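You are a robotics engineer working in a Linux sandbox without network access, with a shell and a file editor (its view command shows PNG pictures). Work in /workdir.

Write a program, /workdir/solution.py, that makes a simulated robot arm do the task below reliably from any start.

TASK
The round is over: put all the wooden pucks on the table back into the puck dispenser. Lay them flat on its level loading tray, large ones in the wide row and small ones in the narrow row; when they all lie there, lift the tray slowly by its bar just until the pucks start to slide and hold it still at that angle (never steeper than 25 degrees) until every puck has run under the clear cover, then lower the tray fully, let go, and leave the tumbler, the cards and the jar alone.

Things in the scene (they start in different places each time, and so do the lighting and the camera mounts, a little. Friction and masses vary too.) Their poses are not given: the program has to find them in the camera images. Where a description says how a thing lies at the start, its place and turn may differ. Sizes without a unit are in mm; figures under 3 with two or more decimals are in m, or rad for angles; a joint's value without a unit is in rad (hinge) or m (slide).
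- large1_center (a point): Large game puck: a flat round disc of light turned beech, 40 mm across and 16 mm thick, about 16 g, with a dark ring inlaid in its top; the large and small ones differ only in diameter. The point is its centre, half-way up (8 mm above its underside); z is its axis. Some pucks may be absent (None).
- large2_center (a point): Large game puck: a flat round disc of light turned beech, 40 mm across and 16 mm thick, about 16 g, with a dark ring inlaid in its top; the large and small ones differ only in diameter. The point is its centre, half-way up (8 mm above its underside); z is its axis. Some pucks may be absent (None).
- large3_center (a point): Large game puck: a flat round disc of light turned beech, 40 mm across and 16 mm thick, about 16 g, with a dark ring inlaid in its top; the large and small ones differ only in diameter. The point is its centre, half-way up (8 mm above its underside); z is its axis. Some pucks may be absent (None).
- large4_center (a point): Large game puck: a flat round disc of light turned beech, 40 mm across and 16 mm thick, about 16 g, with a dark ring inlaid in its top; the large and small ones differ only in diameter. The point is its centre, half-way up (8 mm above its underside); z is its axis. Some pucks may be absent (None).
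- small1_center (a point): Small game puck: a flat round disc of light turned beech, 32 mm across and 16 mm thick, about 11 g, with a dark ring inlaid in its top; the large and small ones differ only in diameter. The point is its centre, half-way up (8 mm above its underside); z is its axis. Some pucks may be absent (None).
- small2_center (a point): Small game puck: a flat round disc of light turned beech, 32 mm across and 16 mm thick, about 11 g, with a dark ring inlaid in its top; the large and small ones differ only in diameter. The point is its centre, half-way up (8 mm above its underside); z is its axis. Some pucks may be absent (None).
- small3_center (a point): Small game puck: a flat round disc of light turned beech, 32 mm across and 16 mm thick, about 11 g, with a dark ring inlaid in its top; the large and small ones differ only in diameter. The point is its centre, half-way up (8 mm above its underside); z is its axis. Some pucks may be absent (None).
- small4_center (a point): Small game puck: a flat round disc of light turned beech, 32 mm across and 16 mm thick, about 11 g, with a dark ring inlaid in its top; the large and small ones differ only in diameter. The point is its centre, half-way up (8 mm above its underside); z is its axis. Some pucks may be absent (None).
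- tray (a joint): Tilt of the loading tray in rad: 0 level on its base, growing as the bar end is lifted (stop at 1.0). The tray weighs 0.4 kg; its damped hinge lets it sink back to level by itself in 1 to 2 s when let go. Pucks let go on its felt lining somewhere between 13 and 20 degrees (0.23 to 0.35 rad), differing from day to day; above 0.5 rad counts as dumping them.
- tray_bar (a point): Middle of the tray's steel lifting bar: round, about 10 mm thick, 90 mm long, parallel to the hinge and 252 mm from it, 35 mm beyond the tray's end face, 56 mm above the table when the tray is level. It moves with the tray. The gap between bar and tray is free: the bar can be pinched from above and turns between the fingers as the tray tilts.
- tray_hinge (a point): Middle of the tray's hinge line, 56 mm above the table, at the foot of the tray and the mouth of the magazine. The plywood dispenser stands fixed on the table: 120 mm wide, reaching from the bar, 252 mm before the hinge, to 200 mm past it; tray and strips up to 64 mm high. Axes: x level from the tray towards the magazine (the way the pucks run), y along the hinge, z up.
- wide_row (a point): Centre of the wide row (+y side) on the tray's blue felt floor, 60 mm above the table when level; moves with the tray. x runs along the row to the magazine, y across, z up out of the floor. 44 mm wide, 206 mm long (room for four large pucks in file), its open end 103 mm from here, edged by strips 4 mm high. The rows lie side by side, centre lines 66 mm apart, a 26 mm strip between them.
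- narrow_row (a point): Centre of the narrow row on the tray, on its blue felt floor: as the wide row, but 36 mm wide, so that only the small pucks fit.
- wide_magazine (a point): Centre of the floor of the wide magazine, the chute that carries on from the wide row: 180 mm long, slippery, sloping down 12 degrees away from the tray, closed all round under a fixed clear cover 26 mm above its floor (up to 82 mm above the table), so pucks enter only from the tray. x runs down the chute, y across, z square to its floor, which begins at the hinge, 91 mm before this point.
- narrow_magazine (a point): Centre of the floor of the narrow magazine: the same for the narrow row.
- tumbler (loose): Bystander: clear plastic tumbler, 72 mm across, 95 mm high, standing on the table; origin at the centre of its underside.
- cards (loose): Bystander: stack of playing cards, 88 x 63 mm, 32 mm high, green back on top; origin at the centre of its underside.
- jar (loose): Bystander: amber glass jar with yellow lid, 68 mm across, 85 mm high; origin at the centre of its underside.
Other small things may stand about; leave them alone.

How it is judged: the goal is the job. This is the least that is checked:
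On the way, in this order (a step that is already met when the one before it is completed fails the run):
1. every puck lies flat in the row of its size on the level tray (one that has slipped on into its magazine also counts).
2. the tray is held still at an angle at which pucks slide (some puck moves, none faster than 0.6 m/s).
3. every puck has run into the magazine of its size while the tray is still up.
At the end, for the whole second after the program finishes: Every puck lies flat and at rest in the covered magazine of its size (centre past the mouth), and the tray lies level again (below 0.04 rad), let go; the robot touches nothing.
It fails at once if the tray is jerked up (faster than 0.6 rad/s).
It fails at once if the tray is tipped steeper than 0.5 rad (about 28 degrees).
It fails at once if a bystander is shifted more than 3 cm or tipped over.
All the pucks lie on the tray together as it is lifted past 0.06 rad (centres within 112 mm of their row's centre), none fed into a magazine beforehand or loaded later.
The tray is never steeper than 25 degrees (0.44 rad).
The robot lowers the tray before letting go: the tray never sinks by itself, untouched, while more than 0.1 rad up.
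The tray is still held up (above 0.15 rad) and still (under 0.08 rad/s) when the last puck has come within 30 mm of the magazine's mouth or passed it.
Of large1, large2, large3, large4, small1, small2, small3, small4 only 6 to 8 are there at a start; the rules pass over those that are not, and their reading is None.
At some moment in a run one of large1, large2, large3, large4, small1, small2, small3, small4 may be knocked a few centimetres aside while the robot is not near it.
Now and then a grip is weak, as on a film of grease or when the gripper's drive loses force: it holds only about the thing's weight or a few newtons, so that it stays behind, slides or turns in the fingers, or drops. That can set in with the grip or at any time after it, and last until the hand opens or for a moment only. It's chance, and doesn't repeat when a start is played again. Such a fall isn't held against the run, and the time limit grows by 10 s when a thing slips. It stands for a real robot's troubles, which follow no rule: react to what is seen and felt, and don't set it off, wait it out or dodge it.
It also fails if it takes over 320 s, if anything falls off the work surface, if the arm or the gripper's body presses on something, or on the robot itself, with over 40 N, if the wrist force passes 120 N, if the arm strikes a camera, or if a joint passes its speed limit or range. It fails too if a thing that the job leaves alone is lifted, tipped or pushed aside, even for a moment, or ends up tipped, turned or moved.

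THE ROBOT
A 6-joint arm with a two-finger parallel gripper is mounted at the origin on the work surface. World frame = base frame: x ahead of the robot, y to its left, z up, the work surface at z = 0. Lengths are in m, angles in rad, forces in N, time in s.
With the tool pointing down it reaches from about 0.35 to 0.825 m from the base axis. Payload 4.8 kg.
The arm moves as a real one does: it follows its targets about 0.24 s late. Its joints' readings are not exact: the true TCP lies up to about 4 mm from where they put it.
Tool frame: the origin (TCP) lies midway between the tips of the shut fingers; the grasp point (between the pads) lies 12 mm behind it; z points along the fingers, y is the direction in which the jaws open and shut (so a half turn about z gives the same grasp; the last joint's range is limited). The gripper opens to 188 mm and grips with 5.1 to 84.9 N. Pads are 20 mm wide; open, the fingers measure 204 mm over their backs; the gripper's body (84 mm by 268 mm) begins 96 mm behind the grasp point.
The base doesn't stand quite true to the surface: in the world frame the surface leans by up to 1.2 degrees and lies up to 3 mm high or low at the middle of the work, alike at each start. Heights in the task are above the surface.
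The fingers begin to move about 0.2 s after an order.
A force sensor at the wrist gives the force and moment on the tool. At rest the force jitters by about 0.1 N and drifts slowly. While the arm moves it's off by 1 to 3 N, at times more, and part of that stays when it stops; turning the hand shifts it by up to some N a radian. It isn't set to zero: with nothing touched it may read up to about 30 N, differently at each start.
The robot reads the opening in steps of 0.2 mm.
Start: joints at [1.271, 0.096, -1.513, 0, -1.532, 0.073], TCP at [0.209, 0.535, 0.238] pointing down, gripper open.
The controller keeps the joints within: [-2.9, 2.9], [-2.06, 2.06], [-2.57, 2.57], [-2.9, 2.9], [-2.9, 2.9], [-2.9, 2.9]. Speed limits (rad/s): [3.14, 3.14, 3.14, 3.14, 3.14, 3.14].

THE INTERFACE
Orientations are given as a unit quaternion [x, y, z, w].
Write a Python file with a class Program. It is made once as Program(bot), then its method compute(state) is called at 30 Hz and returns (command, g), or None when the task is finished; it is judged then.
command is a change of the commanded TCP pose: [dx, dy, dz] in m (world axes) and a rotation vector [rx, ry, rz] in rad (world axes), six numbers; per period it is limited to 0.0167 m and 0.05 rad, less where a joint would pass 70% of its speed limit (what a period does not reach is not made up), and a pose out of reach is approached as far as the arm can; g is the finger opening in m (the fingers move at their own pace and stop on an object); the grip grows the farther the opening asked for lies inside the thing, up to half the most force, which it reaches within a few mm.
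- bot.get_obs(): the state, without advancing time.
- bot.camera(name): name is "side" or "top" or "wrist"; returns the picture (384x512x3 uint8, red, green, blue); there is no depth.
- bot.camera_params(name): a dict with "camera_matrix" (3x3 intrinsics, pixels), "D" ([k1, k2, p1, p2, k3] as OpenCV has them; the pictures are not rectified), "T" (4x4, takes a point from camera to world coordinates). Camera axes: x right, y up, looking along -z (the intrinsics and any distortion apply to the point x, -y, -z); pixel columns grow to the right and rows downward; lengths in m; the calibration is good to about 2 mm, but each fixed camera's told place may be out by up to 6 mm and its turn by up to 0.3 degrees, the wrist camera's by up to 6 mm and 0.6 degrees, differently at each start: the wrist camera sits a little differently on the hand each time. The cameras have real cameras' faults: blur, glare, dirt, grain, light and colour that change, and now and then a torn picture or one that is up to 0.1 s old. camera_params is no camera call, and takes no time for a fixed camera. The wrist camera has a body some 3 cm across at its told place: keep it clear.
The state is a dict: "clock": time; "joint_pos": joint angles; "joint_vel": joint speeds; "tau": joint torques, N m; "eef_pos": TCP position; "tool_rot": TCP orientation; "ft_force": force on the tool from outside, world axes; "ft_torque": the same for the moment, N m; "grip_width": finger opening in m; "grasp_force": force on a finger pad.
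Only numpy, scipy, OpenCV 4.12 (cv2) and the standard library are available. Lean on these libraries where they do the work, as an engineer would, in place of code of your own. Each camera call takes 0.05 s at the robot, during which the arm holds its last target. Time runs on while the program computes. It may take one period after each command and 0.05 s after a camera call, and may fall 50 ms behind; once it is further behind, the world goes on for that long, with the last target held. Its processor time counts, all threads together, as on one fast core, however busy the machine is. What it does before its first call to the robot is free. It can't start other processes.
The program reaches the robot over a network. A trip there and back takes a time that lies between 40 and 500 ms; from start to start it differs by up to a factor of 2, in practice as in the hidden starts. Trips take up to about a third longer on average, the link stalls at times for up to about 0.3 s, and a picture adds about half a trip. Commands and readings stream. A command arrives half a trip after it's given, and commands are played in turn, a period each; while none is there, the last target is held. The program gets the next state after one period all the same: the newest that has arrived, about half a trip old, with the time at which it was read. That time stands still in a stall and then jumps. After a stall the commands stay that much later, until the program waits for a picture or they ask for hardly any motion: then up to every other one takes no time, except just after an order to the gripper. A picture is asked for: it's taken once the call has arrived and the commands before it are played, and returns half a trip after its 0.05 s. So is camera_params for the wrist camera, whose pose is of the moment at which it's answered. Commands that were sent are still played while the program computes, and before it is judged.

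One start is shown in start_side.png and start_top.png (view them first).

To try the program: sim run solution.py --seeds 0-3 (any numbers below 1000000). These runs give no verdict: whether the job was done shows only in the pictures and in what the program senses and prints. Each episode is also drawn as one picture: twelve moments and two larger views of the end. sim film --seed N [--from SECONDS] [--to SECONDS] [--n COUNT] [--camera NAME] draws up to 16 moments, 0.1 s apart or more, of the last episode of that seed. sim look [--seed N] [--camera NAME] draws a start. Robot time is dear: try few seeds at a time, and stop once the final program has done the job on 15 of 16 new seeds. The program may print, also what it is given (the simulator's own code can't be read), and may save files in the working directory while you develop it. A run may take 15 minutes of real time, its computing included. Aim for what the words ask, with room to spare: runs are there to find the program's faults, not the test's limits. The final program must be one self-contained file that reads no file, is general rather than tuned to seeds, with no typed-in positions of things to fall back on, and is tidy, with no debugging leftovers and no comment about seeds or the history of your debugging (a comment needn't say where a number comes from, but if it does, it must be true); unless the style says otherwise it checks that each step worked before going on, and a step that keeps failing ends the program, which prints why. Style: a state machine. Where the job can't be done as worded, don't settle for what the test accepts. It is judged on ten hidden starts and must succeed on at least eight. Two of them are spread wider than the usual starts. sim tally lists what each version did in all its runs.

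View /workdir/start_side.png

View /workdir/start_top.png

```bash
cd /workdir; ls -la; sim --help; sim run --help; sim look --help; sim film --help; nproc; python3 -c "import cv2,scipy,numpy;print(cv2.__version__,scipy.__version__,numpy.__version__)"; python3 -c "import matplotlib"
```

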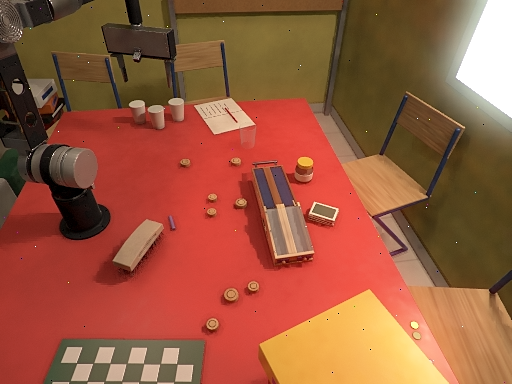

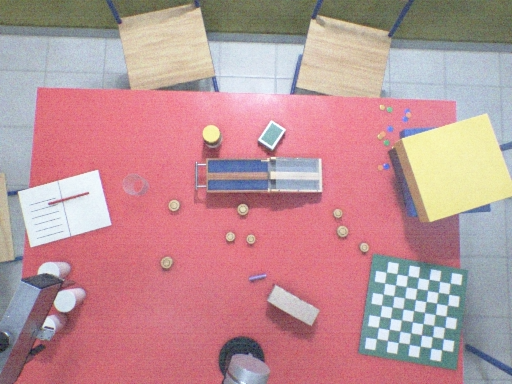

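```text
total 620
drwxr-xr-x  3 agent agent   4096 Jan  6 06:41 .
drwxr-xr-x 23 root  root    4096 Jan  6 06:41 ..
drwxr-xr-x  2 agent agent   4096 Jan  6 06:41 pics
-rw-r--r--  1 agent agent 260351 Jan  1  1970 start_side.png
-rw-r--r--  1 agent agent 359832 Jan  1  1970 start_top.png
usage: sim [-h] {run,look,film,tally} ...

positional arguments:
  {run,look,film,tally}

options:
  -h, --help            show this help message and exit
usage: sim run [-h] [--seeds SEEDS] [--film] program

positional arguments:
  program

options:
  -h, --help     show this help message and exit
  --seeds SEEDS
  --film
usage: sim look [-h] [--seed SEED] [--camera CAMERA]

options:
  -h, --help       show this help message and exit
  --seed SEED
  --camera CAMERA
usage: sim film [-h] [--seed SEED] [--from START] [--to STOP] [--n N]
                [--camera CAMERA]

options:
  -h, --help       show this help message and exit
  --seed SEED
  --from START
  --to STOP
  --n N
  --camera CAMERA
4
4.12.0 1.16.1 2.3.5
Traceback (most recent call last):
  File "<string>", line 1, in <module>
    import matplotlib
ModuleNotFoundError: No module named 'matplotlib'
```

```bash
cd /workdir; for s in 1 2 3 4 5 6; do sim look --seed $s --camera top; done; sim look --seed 1 --camera wrist; sim look --seed 1; ls pics; sim tally
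```

```text
picture: /workdir/pics/look_1.png
picture: /workdir/pics/look_2.png
picture: /workdir/pics/look_3.png
picture: /workdir/pics/look_4.png
picture: /workdir/pics/look_5.png
picture: /workdir/pics/look_6.png
picture: /workdir/pics/look_7.png
picture: /workdir/pics/look_8.png
look_1.png
look_2.png
look_3.png
look_4.png
look_5.png
look_6.png
look_7.png
look_8.png
no runs yet
```

```bash
cd /workdir; python3 -c "
import cv2,numpy as np
I=[cv2.imread(f'pics/look_{i}.png') for i in range(1,9)]
print([i.shape for i in I])
cv2.imwrite('m.png',np.vstack([np.hstack(I[:3]),np.hstack(I[3:6])]))
"
```

View /workdir/m.png

View /workdir/pics/look_7.png

View /workdir/pics/look_8.png

```text
[(384, 512, 3), (384, 512, 3), (384, 512, 3), (384, 512, 3), (384, 512, 3), (384, 512, 3), (384, 512, 3), (384, 512, 3)]
```

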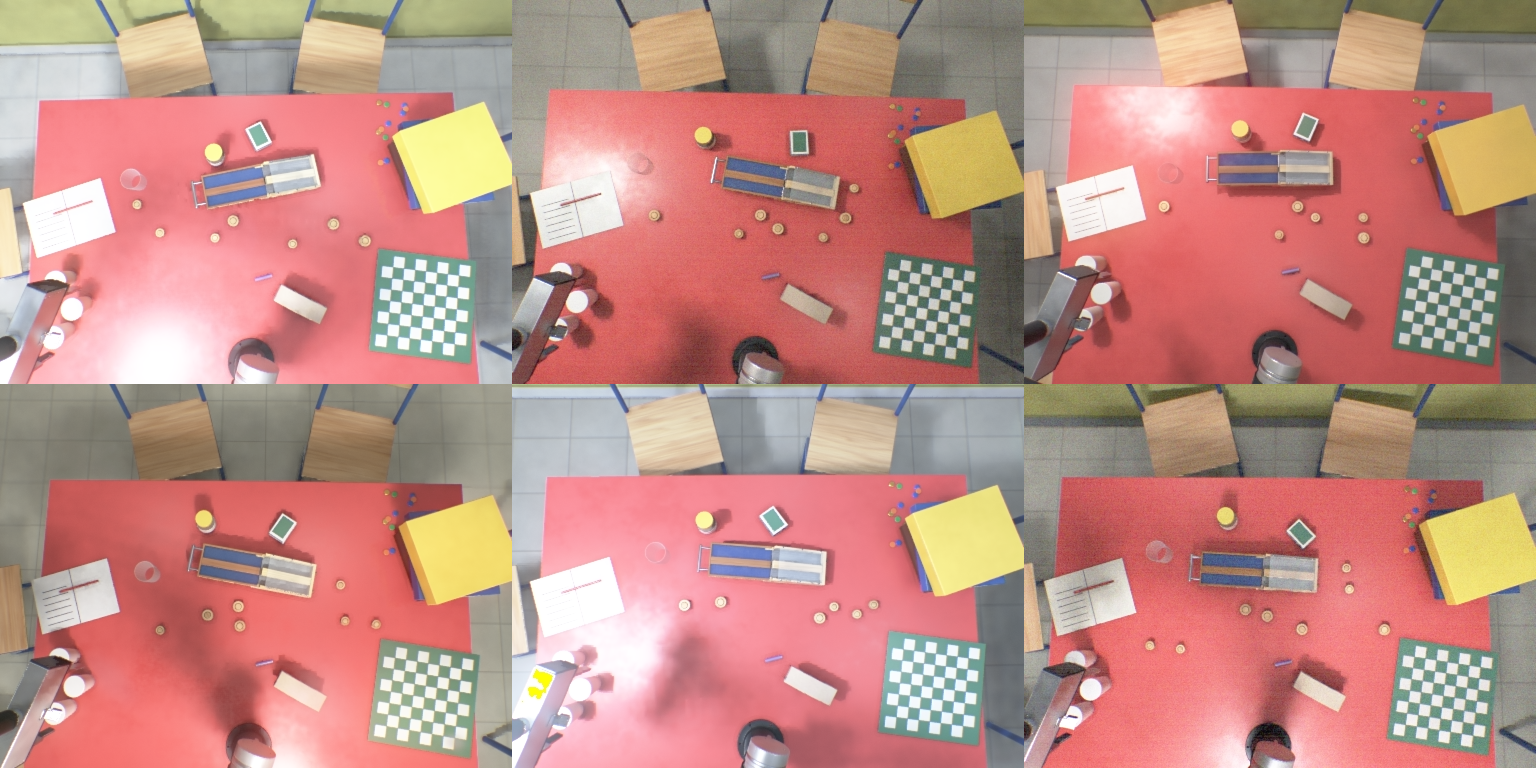

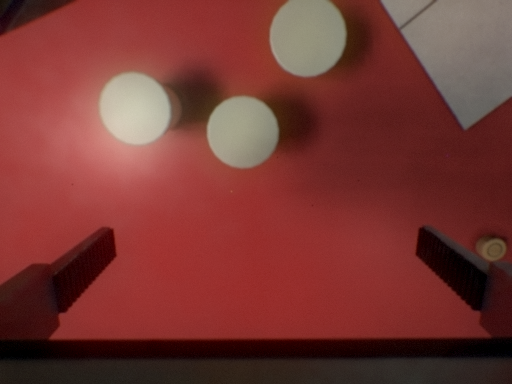

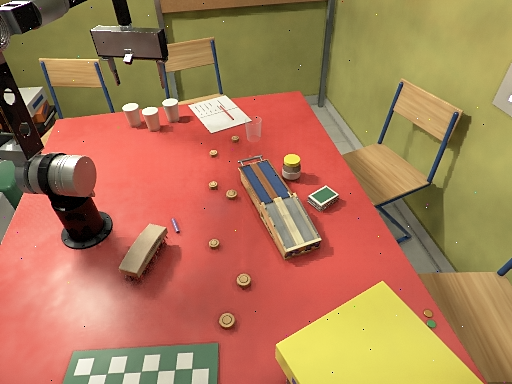

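```bash
cd /workdir; mkdir -p d; cat > probe0.py <<'E'
import numpy as np, cv2, pickle
np.set_printoptions(precision=4,suppress=True,linewidth=150)
class Program:
    def __init__(s,bot): s.bot=bot
    def compute(s,st):
        print(st)
        out={}
        for c in ['top','side','wrist']:
            p=s.bot.camera_params(c); print(c,p, s.bot.get_obs()['clock'])
            out[c]=(s.bot.camera(c),p); print(s.bot.get_obs()['clock'])
        pickle.dump((st,out),open('/workdir/d/p0.pkl','wb'))
        return None
E
sim run probe0.py --seeds 1
```

```text
seed 1: ran (1.78 s)
  peaks (forces smoothed over 0.04 s; joint_speed as a share of its limit): {'wrist_N': 0.06, 'joint_speed': 0.0}
  printed:
    {'clock': 0.0, 'joint_pos': array([ 1.2701,  0.1013, -1.5133,  0.0047, -1.5324,  0.0733]), 'joint_vel': array([ 0.0002,  0.0003, -0.0011,  0.0005,  0.0026,  0.0015]), 'tau': array([  0.0575, -22.3249,  25.8116,  -1.247 ,  -0.2643,   0.0064]), 'eef_pos': array([0.2081, 0.5357, 0.2353]), 'tool_rot': array([ 0.8263,  0.5633, -0.0035, -0.0002]), 'ft_force': array([  2.4564, -15.3086,  -6.9896]), 'ft_torque': array([-0.1647,  0.064 , -0.1863]), 'grasp_force': 0.0, 'grip_width': 0.18821200000000002}
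    top {'camera_matrix': array([[345.864,   0.   , 254.46 ],
           [  0.   , 345.44 , 193.212],
           [  0.   ,   0.   ,   1.   ]]), 'D': array([-0.0535,  0.0622,  0.    ,  0.0009, -0.0204]), 'T': array([[-0.0201,  0.9933, -0.1136,  0.4458],
           [-0.9997, -0.0186,  0.0136,  0.0007],
           [ 0.0114,  0.1138,  0.9934,  1.2622],
           [ 0.    ,  0.    ,  0.    ,  1.    ]])} 0.0
    0.1083
    side {'camera_matrix': array([[345.6907,   0.    , 259.2227],
           [  0.    , 345.2533, 191.7293],
           [  0.    ,   0.    ,   1.    ]]), 'D': array([-0.0562,  0.0644,  0.0006,  0.0008, -0.0208]), 'T': array([[ 0.9786,  0.1542, -0.1364,  0.4273],
           [-0.205 ,  0.6715, -0.7121, -0.8466],
           [-0.0182,  0.7248,  0.6887,  0.8658],
           [ 0.    ,  0.    ,  0.    ,  1.    ]])} 0.1083
    0.25
    wrist {'camera_matrix': array([[345.92,   0.  , 256.3 ],
           [  0.  , 345.76, 191.82],
           [  0.  ,   0.  ,   1.  ]]), 'D': array([-0.028 ,  0.0185,  0.    ,  0.    ,  0.    ]), 'T': array([[ 0.9306,  0.3525,  0.0991,  0.2304],
           [-0.3661,  0.8992,  0.2398,  0.6158],
           [-0.0046, -0.2594,  0.9658,  0.4367],
           [ 0.    ,  0.    ,  0.    ,  1.    ]])} 0.3167
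    0.4583
1 run
```

```bash
cd /workdir; cat > util.py <<'E'
import numpy as np, cv2, pickle
from scipy.spatial.transform import Rotation as Rot
np.set_printoptions(precision=4,suppress=True,linewidth=170)
def back(p,uv,z):
    n=cv2.undistortPoints(np.array(uv,float).reshape(-1,1,2),p['camera_matrix'],p['D']).reshape(-1,2)
    d=np.c_[n[:,0],-n[:,1],-np.ones(len(n))]@p['T'][:3,:3].T
    o=p['T'][:3,3]
    return o+d*((z-o[2])/d[:,2])[:,None]
E
python3 -c "
from util import *
st,o=pickle.load(open('d/p0.pkl','rb'))
p=o['top'][1]
print(back(p,[[137,204],[160,232],[233,220],[215,238],[292,243],[333,224],[364,241]],.016))
print(back(p,[[194,195],[264,181],[318,171]],.06))
print(back(p,[[40,100],[452,93],[400,135],[424,211],[378,252],[300,302],[263,277],[60,280],[385,160],[110,230]],.0))
R=Rot.from_quat(st['tool_rot']).as_matrix();T=o['wrist'][1]['T']
print(R.T@(T[:3,3]-st['eef_pos']),R.T@T[:3,:3])
"
```

```text
[[ 0.5569  0.4099  0.016 ]
 [ 0.4545  0.3253  0.016 ]
 [ 0.4927  0.0627  0.016 ]
 [ 0.4296  0.1279  0.016 ]
 [ 0.4063 -0.1471  0.016 ]
 [ 0.471  -0.2975  0.016 ]
 [ 0.4075 -0.4072  0.016 ]]
[[ 0.5809  0.1957  0.06  ]
 [ 0.6259 -0.0502  0.06  ]
 [ 0.6582 -0.2421  0.06  ]]
[[ 0.9644  0.796   0.    ]
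 [ 0.967  -0.7892  0.    ]
 [ 0.8024 -0.5731  0.    ]
 [ 0.5119 -0.6432  0.    ]
 [ 0.366  -0.4618  0.    ]
 [ 0.1959 -0.1711  0.    ]
 [ 0.2869 -0.0411  0.    ]
 [ 0.2888  0.6893  0.    ]
 [ 0.7066 -0.509   0.    ]
 [ 0.465   0.5126  0.    ]]
[ 0.0816 -0.0094 -0.2018] [[-0.0007  0.9672  0.2539]
 [ 1.      0.0006  0.0005]
 [ 0.0003  0.2539 -0.9672]]
```

```bash
cd /workdir; cat > base.py <<'E'
import numpy as np, cv2, pickle
from scipy.spatial.transform import Rotation as Rot
np.set_printoptions(precision=4,suppress=True,linewidth=170)
def down(yaw,lean=0): return Rot.from_euler('z',yaw)*Rot.from_euler('x',np.pi+lean)
class Base:
    def __init__(s,bot): s.bot=bot; s.gen=None; s.g=0.188; s.shots=[]; s.log=[]
    def compute(s,st):
        s.st=st
        if s.gen is None:
            s.p=st['eef_pos'].copy(); s.R=Rot.from_quat(st['tool_rot']); s.gen=s.main()
        s.log.append((st,s.p.copy(),s.g))
        try: c=next(s.gen)
        except StopIteration:
            pickle.dump((s.shots,s.log),open(s.out,'wb')); return None
        return (np.zeros(6) if c is None else c),s.g
    def wait(s,t):
        for _ in range(int(t*30)): yield None
    def move(s,p,R=None,v=0.3,w=0.9,settle=0.7):
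        p=np.array(p,float); R=R or s.R
        d=p-s.p; r=(R*s.R.inv()).as_rotvec()
        n=int(max(np.linalg.norm(d)/v*1.5,np.linalg.norm(r)/w*1.5,0.4)*30)
        u=np.linspace(0,1,n+1); u=np.diff(3*u*u-2*u**3)
        for k in u:
            s.p=s.p+d*k
            yield np.r_[d*k,r*k]
        s.R=R
        yield from s.wait(settle)
    def shot(s,name,cams=('wrist',)):
        for c in cams:
            im=s.bot.camera(c);p=s.bot.camera_params(c);st=s.bot.get_obs()
            s.shots.append((name,c,im,p,st))
        print(name,'%.2f'%st['clock'],st['eef_pos'],(st['eef_pos']-s.p)*1000,(Rot.from_quat(st['tool_rot'])*s.R.inv()).as_rotvec(),st['joint_pos'],st['ft_force'],st['grip_width'],st['grasp_force'])
E
cat base.py > probe1.py; cat >> probe1.py <<'E'
class Program(Base):
    out='/workdir/d/p1.pkl'
    def main(s):
        s.shot('start',('top','side','wrist'))
        yield from s.move([0.45,0.3,0.25],down(np.pi/2))
        s.shot('a')
        yaw=np.pi/2+0.18
        yield from s.move([0.605,0.06,0.25],down(yaw)); s.shot('tray_hi')
        yield from s.move([0.605,0.06,0.14]); s.shot('tray_mid')
        s.g=0.05
        yield from s.move([0.605,0.06,0.09]); s.shot('tray_lo')
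        yield from s.move([0.59,0.17,0.12],down(0.18)); s.shot('bar')
        yield from s.move([0.4296,0.1279,0.12],down(0.)); s.shot('puck0')
        yield from s.move([0.4296,0.1279,0.12],down(-1.2)); s.shot('puck1')
        yield from s.move([0.4296,0.1279,0.12],down(0.8)); s.shot('puck2')
        yield from s.move([0.4296,0.1279,0.05],down(1.57)); s.shot('puck3')
        s.g=0.188
        yield from s.wait(2); s.shot('open')
        s.g=0.1
        yield from s.wait(1.5); s.shot('half')
        s.g=0.0
        yield from s.move([0.43,0.22,0.04]); yield from s.wait(1); s.shot('shut')
        yield from s.move([0.43,0.22,0.018])
        f0=s.st['ft_force'].copy()
        while s.st['ft_force'][2]-f0[2]<4 and s.p[2]>-0.02:
            s.p[2]-=0.005/30
            yield np.array([0,0,-0.005/30,0,0,0])
        yield from s.wait(0.8); s.shot('touch')
        yield from s.move([0.43,0.22,0.1])
E
sim run probe1.py --seeds 1
python3 -c "
from util import *
S,L=pickle.load(open('d/p1.pkl','rb'))
I=[s[2][...,::-1] for s in S if s[1]=='wrist'][1:]
print(len(I))
while len(I)%3: I.append(I[0]*0)
cv2.imwrite('m.png',np.vstack([np.hstack(I[i:i+3]) for i in range(0,len(I),3)]))
for st,p,g in L[-110:-40:2]: print('%.3f'%st['clock'],p[2].round(4),st['eef_pos'],st['ft_force'])
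"
```

View /workdir/m.png

```text
seed 1: ran (38.28 s)
  peaks (forces smoothed over 0.04 s; joint_speed as a share of its limit): {'wrist_N': 13.01, 'joint_speed': 0.33}
  printed:
    start 0.46 [0.2082 0.5357 0.2354] [0.0272 0.0639 0.0924] [ 0.0002 -0.     -0.    ] [ 1.2701  0.1013 -1.5131  0.0047 -1.5324  0.0733] [  2.2077 -15.5343  -7.1981] 0.18821200000000002 0.0
    a 3.03 [0.4511 0.2995 0.2531] [ 1.1462 -0.4585  3.1415] [ 0.0044 -0.0042  0.0018] [ 0.663   0.0027 -1.5827  0.0009 -1.5501 -0.9096] [  2.8514 -14.5321  -6.9707] 0.188001 0.0
    tray_hi 5.34 [0.6064 0.0601 0.2532] [1.3904 0.0754 3.1505] [ 0.0065 -0.0037  0.0016] [ 0.164   0.1812 -1.3919  0.0058 -1.5638 -1.5884] [  2.9613 -14.6821  -6.8132] 0.188001 0.0
    tray_mid 6.78 [0.6063 0.0599 0.1433] [ 1.333  -0.1293  3.3272] [ 0.0063 -0.0034  0.0014] [ 0.1638  0.2109 -1.5641  0.0058 -1.3622 -1.5896] [  2.9584 -14.7806  -6.9749] 0.188001 0.0
    tray_lo 8.10 [0.6063 0.0598 0.0932] [ 1.3259 -0.1938  3.2326] [ 0.0061 -0.0034  0.0014] [ 0.1638  0.243  -1.623   0.0058 -1.2713 -1.5901] [  3.0494 -14.9408  -6.6007] 0.050007 0.0
    bar 11.62 [0.5911 0.1698 0.1225] [ 1.131  -0.1516  2.4604] [-0.0035 -0.0053  0.0012] [ 0.351   0.2373 -1.5743 -0.0052 -1.3262  0.1711] [  1.576  -15.431   -7.1924] 0.050007 0.0
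    puck0 13.35 [0.4308 0.1276 0.1232] [ 1.1882 -0.2603  3.1554] [-0.0046 -0.005   0.0014] [ 0.3865 -0.1942 -2.0114 -0.0063 -1.3214  0.3867] [  1.7825 -15.1355  -6.7598] 0.050007 0.0
    puck1 16.26 [0.4308 0.1281 0.1231] [1.1675 0.2007 3.0998] [-0.0071  0.0018  0.0027] [ 0.3873 -0.1863 -2.0047 -0.0061 -1.3275  1.586 ] [  0.8691 -14.429   -6.9303] 0.050007 0.0
    puck2 20.51 [0.4309 0.1277 0.1231] [ 1.2688 -0.1703  3.1415] [ 0.001  -0.0069  0.0016] [ 0.3829 -0.1974 -2.0137 -0.0017 -1.3184 -0.4182] [  2.422  -15.4062  -7.1999] 0.050007 0.0
    puck3 22.69 [0.4309 0.1277 0.0532] [ 1.3027 -0.1647  3.1638] [ 0.0056 -0.0044  0.0013] [ 0.3786 -0.1321 -2.0934  0.0039 -1.1742 -1.1942] [  2.9638 -15.0409  -6.5554] 0.050007 0.0
    open 24.89 [0.4309 0.1277 0.0531] [ 1.2933 -0.1675  3.1287] [ 0.0056 -0.0043  0.0014] [ 0.3786 -0.132  -2.0934  0.0039 -1.1741 -1.1943] [  2.6693 -14.9363  -6.6162] 0.188001 0.0
    half 26.62 [0.4309 0.1277 0.0531] [ 1.2819 -0.1894  3.1152] [ 0.0055 -0.0043  0.0014] [ 0.3786 -0.132  -2.0935  0.0039 -1.1741 -1.1943] [  3.0718 -14.7995  -6.7836] 0.100014 0.0
    shut 28.96 [0.4313 0.2198 0.0431] [ 1.2708 -0.1616  3.1093] [ 0.0056 -0.0043  0.0014] [ 0.5562 -0.0275 -2.0159  0.0027 -1.1467 -1.0163] [  3.2287 -14.9436  -6.6948] 0.000422 0.0
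    touch 35.71 [ 0.4313  0.2198 -0.0002] [ 1.3352 -0.2224  4.9973] [ 0.0048 -0.0037 -0.0006] [ 0.5562  0.0292 -2.0492  0.0025 -1.0574 -1.0144] [ -0.4805 -15.8433   6.0337] 0.000422 6.301188070342505
seed 1 drawn, picture: /workdir/pics/film_2_1.png
1 run
13
33.050 0.003 [0.4313 0.2198 0.0077] [  2.7372 -15.0745  -6.3903]
33.125 0.0027 [0.4313 0.2198 0.0073] [  2.3618 -14.9804  -6.7489]
33.192 0.0023 [0.4313 0.2198 0.007 ] [  2.7095 -14.9916  -6.7276]
33.258 0.002 [0.4313 0.2198 0.0067] [  2.8421 -15.1008  -6.5027]
33.325 0.0017 [0.4313 0.2198 0.0063] [  2.7958 -15.0868  -6.3705]
33.392 0.0013 [0.4313 0.2198 0.006 ] [  2.7633 -15.1693  -6.9096]
33.450 0.001 [0.4313 0.2198 0.0057] [  3.0842 -15.0279  -6.7153]
33.525 0.0007 [0.4313 0.2198 0.0053] [  2.3534 -14.6297  -6.7797]
33.575 0.0003 [0.4313 0.2198 0.0051] [  2.5093 -15.1077  -6.6334]
33.658 -0.0 [0.4313 0.2198 0.0047] [  2.7669 -14.819   -6.7659]
33.708 -0.0003 [0.4313 0.2198 0.0044] [  2.7584 -14.6252  -6.9008]
33.792 -0.0007 [0.4313 0.2198 0.004 ] [  2.971  -15.0224  -6.8586]
33.858 -0.001 [0.4313 0.2198 0.0037] [  2.77   -14.741   -6.9025]
33.925 -0.0013 [0.4313 0.2198 0.0033] [  2.6154 -14.8494  -6.9296]
33.983 -0.0017 [0.4313 0.2198 0.0031] [  2.6908 -15.0453  -6.8748]
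34.050 -0.002 [0.4313 0.2198 0.0027] [  2.7841 -15.3369  -6.8822]
34.125 -0.0023 [0.4313 0.2198 0.0023] [  2.9001 -15.2787  -6.9773]
34.192 -0.0027 [0.4313 0.2198 0.002 ] [  2.8321 -15.0628  -6.9499]
34.258 -0.003 [0.4313 0.2198 0.0016] [  2.787  -15.1771  -6.6768]
34.317 -0.0033 [0.4313 0.2198 0.0014] [  2.8505 -15.266   -6.7299]
34.383 -0.0037 [0.4313 0.2198 0.001 ] [  2.6559 -15.3528  -6.6597]
34.458 -0.004 [0.4313 0.2198 0.0006] [  2.6942 -15.1995  -6.6626]
34.517 -0.0043 [0.4313 0.2198 0.0004] [  2.9472 -15.0495  -6.4878]
34.583 -0.0047 [0.4313 0.2198 0.    ] [  2.7254 -15.1607  -6.3352]
34.658 -0.005 [ 0.4313  0.2198 -0.0001] [  2.8983 -14.9864  -4.0065]
34.725 -0.0052 [ 0.4313  0.2198 -0.0001] [  2.0397 -15.0145  -1.325 ]
34.792 -0.0052 [ 0.4313  0.2198 -0.0001] [  1.2338 -15.1972   0.9038]
34.842 -0.0052 [ 0.4313  0.2198 -0.0001] [  0.7455 -15.6159   2.2193]
34.925 -0.0052 [ 0.4313  0.2198 -0.0001] [  0.5231 -15.3635   3.6113]
34.992 -0.0052 [ 0.4313  0.2198 -0.0002] [  0.2572 -15.559    4.6979]
35.058 -0.0052 [ 0.4313  0.2198 -0.0002] [  0.2388 -15.4356   4.8219]
35.125 -0.0052 [ 0.4313  0.2198 -0.0002] [  0.1387 -15.4003   5.3574]
35.192 -0.0052 [ 0.4313  0.2198 -0.0002] [ -0.0102 -15.342    5.3341]
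35.250 -0.0052 [ 0.4313  0.2198 -0.0002] [ -0.495  -15.7164   6.0866]
35.325 -0.0052 [ 0.4313  0.2198 -0.0002] [ -0.4042 -15.676    6.0001]
```

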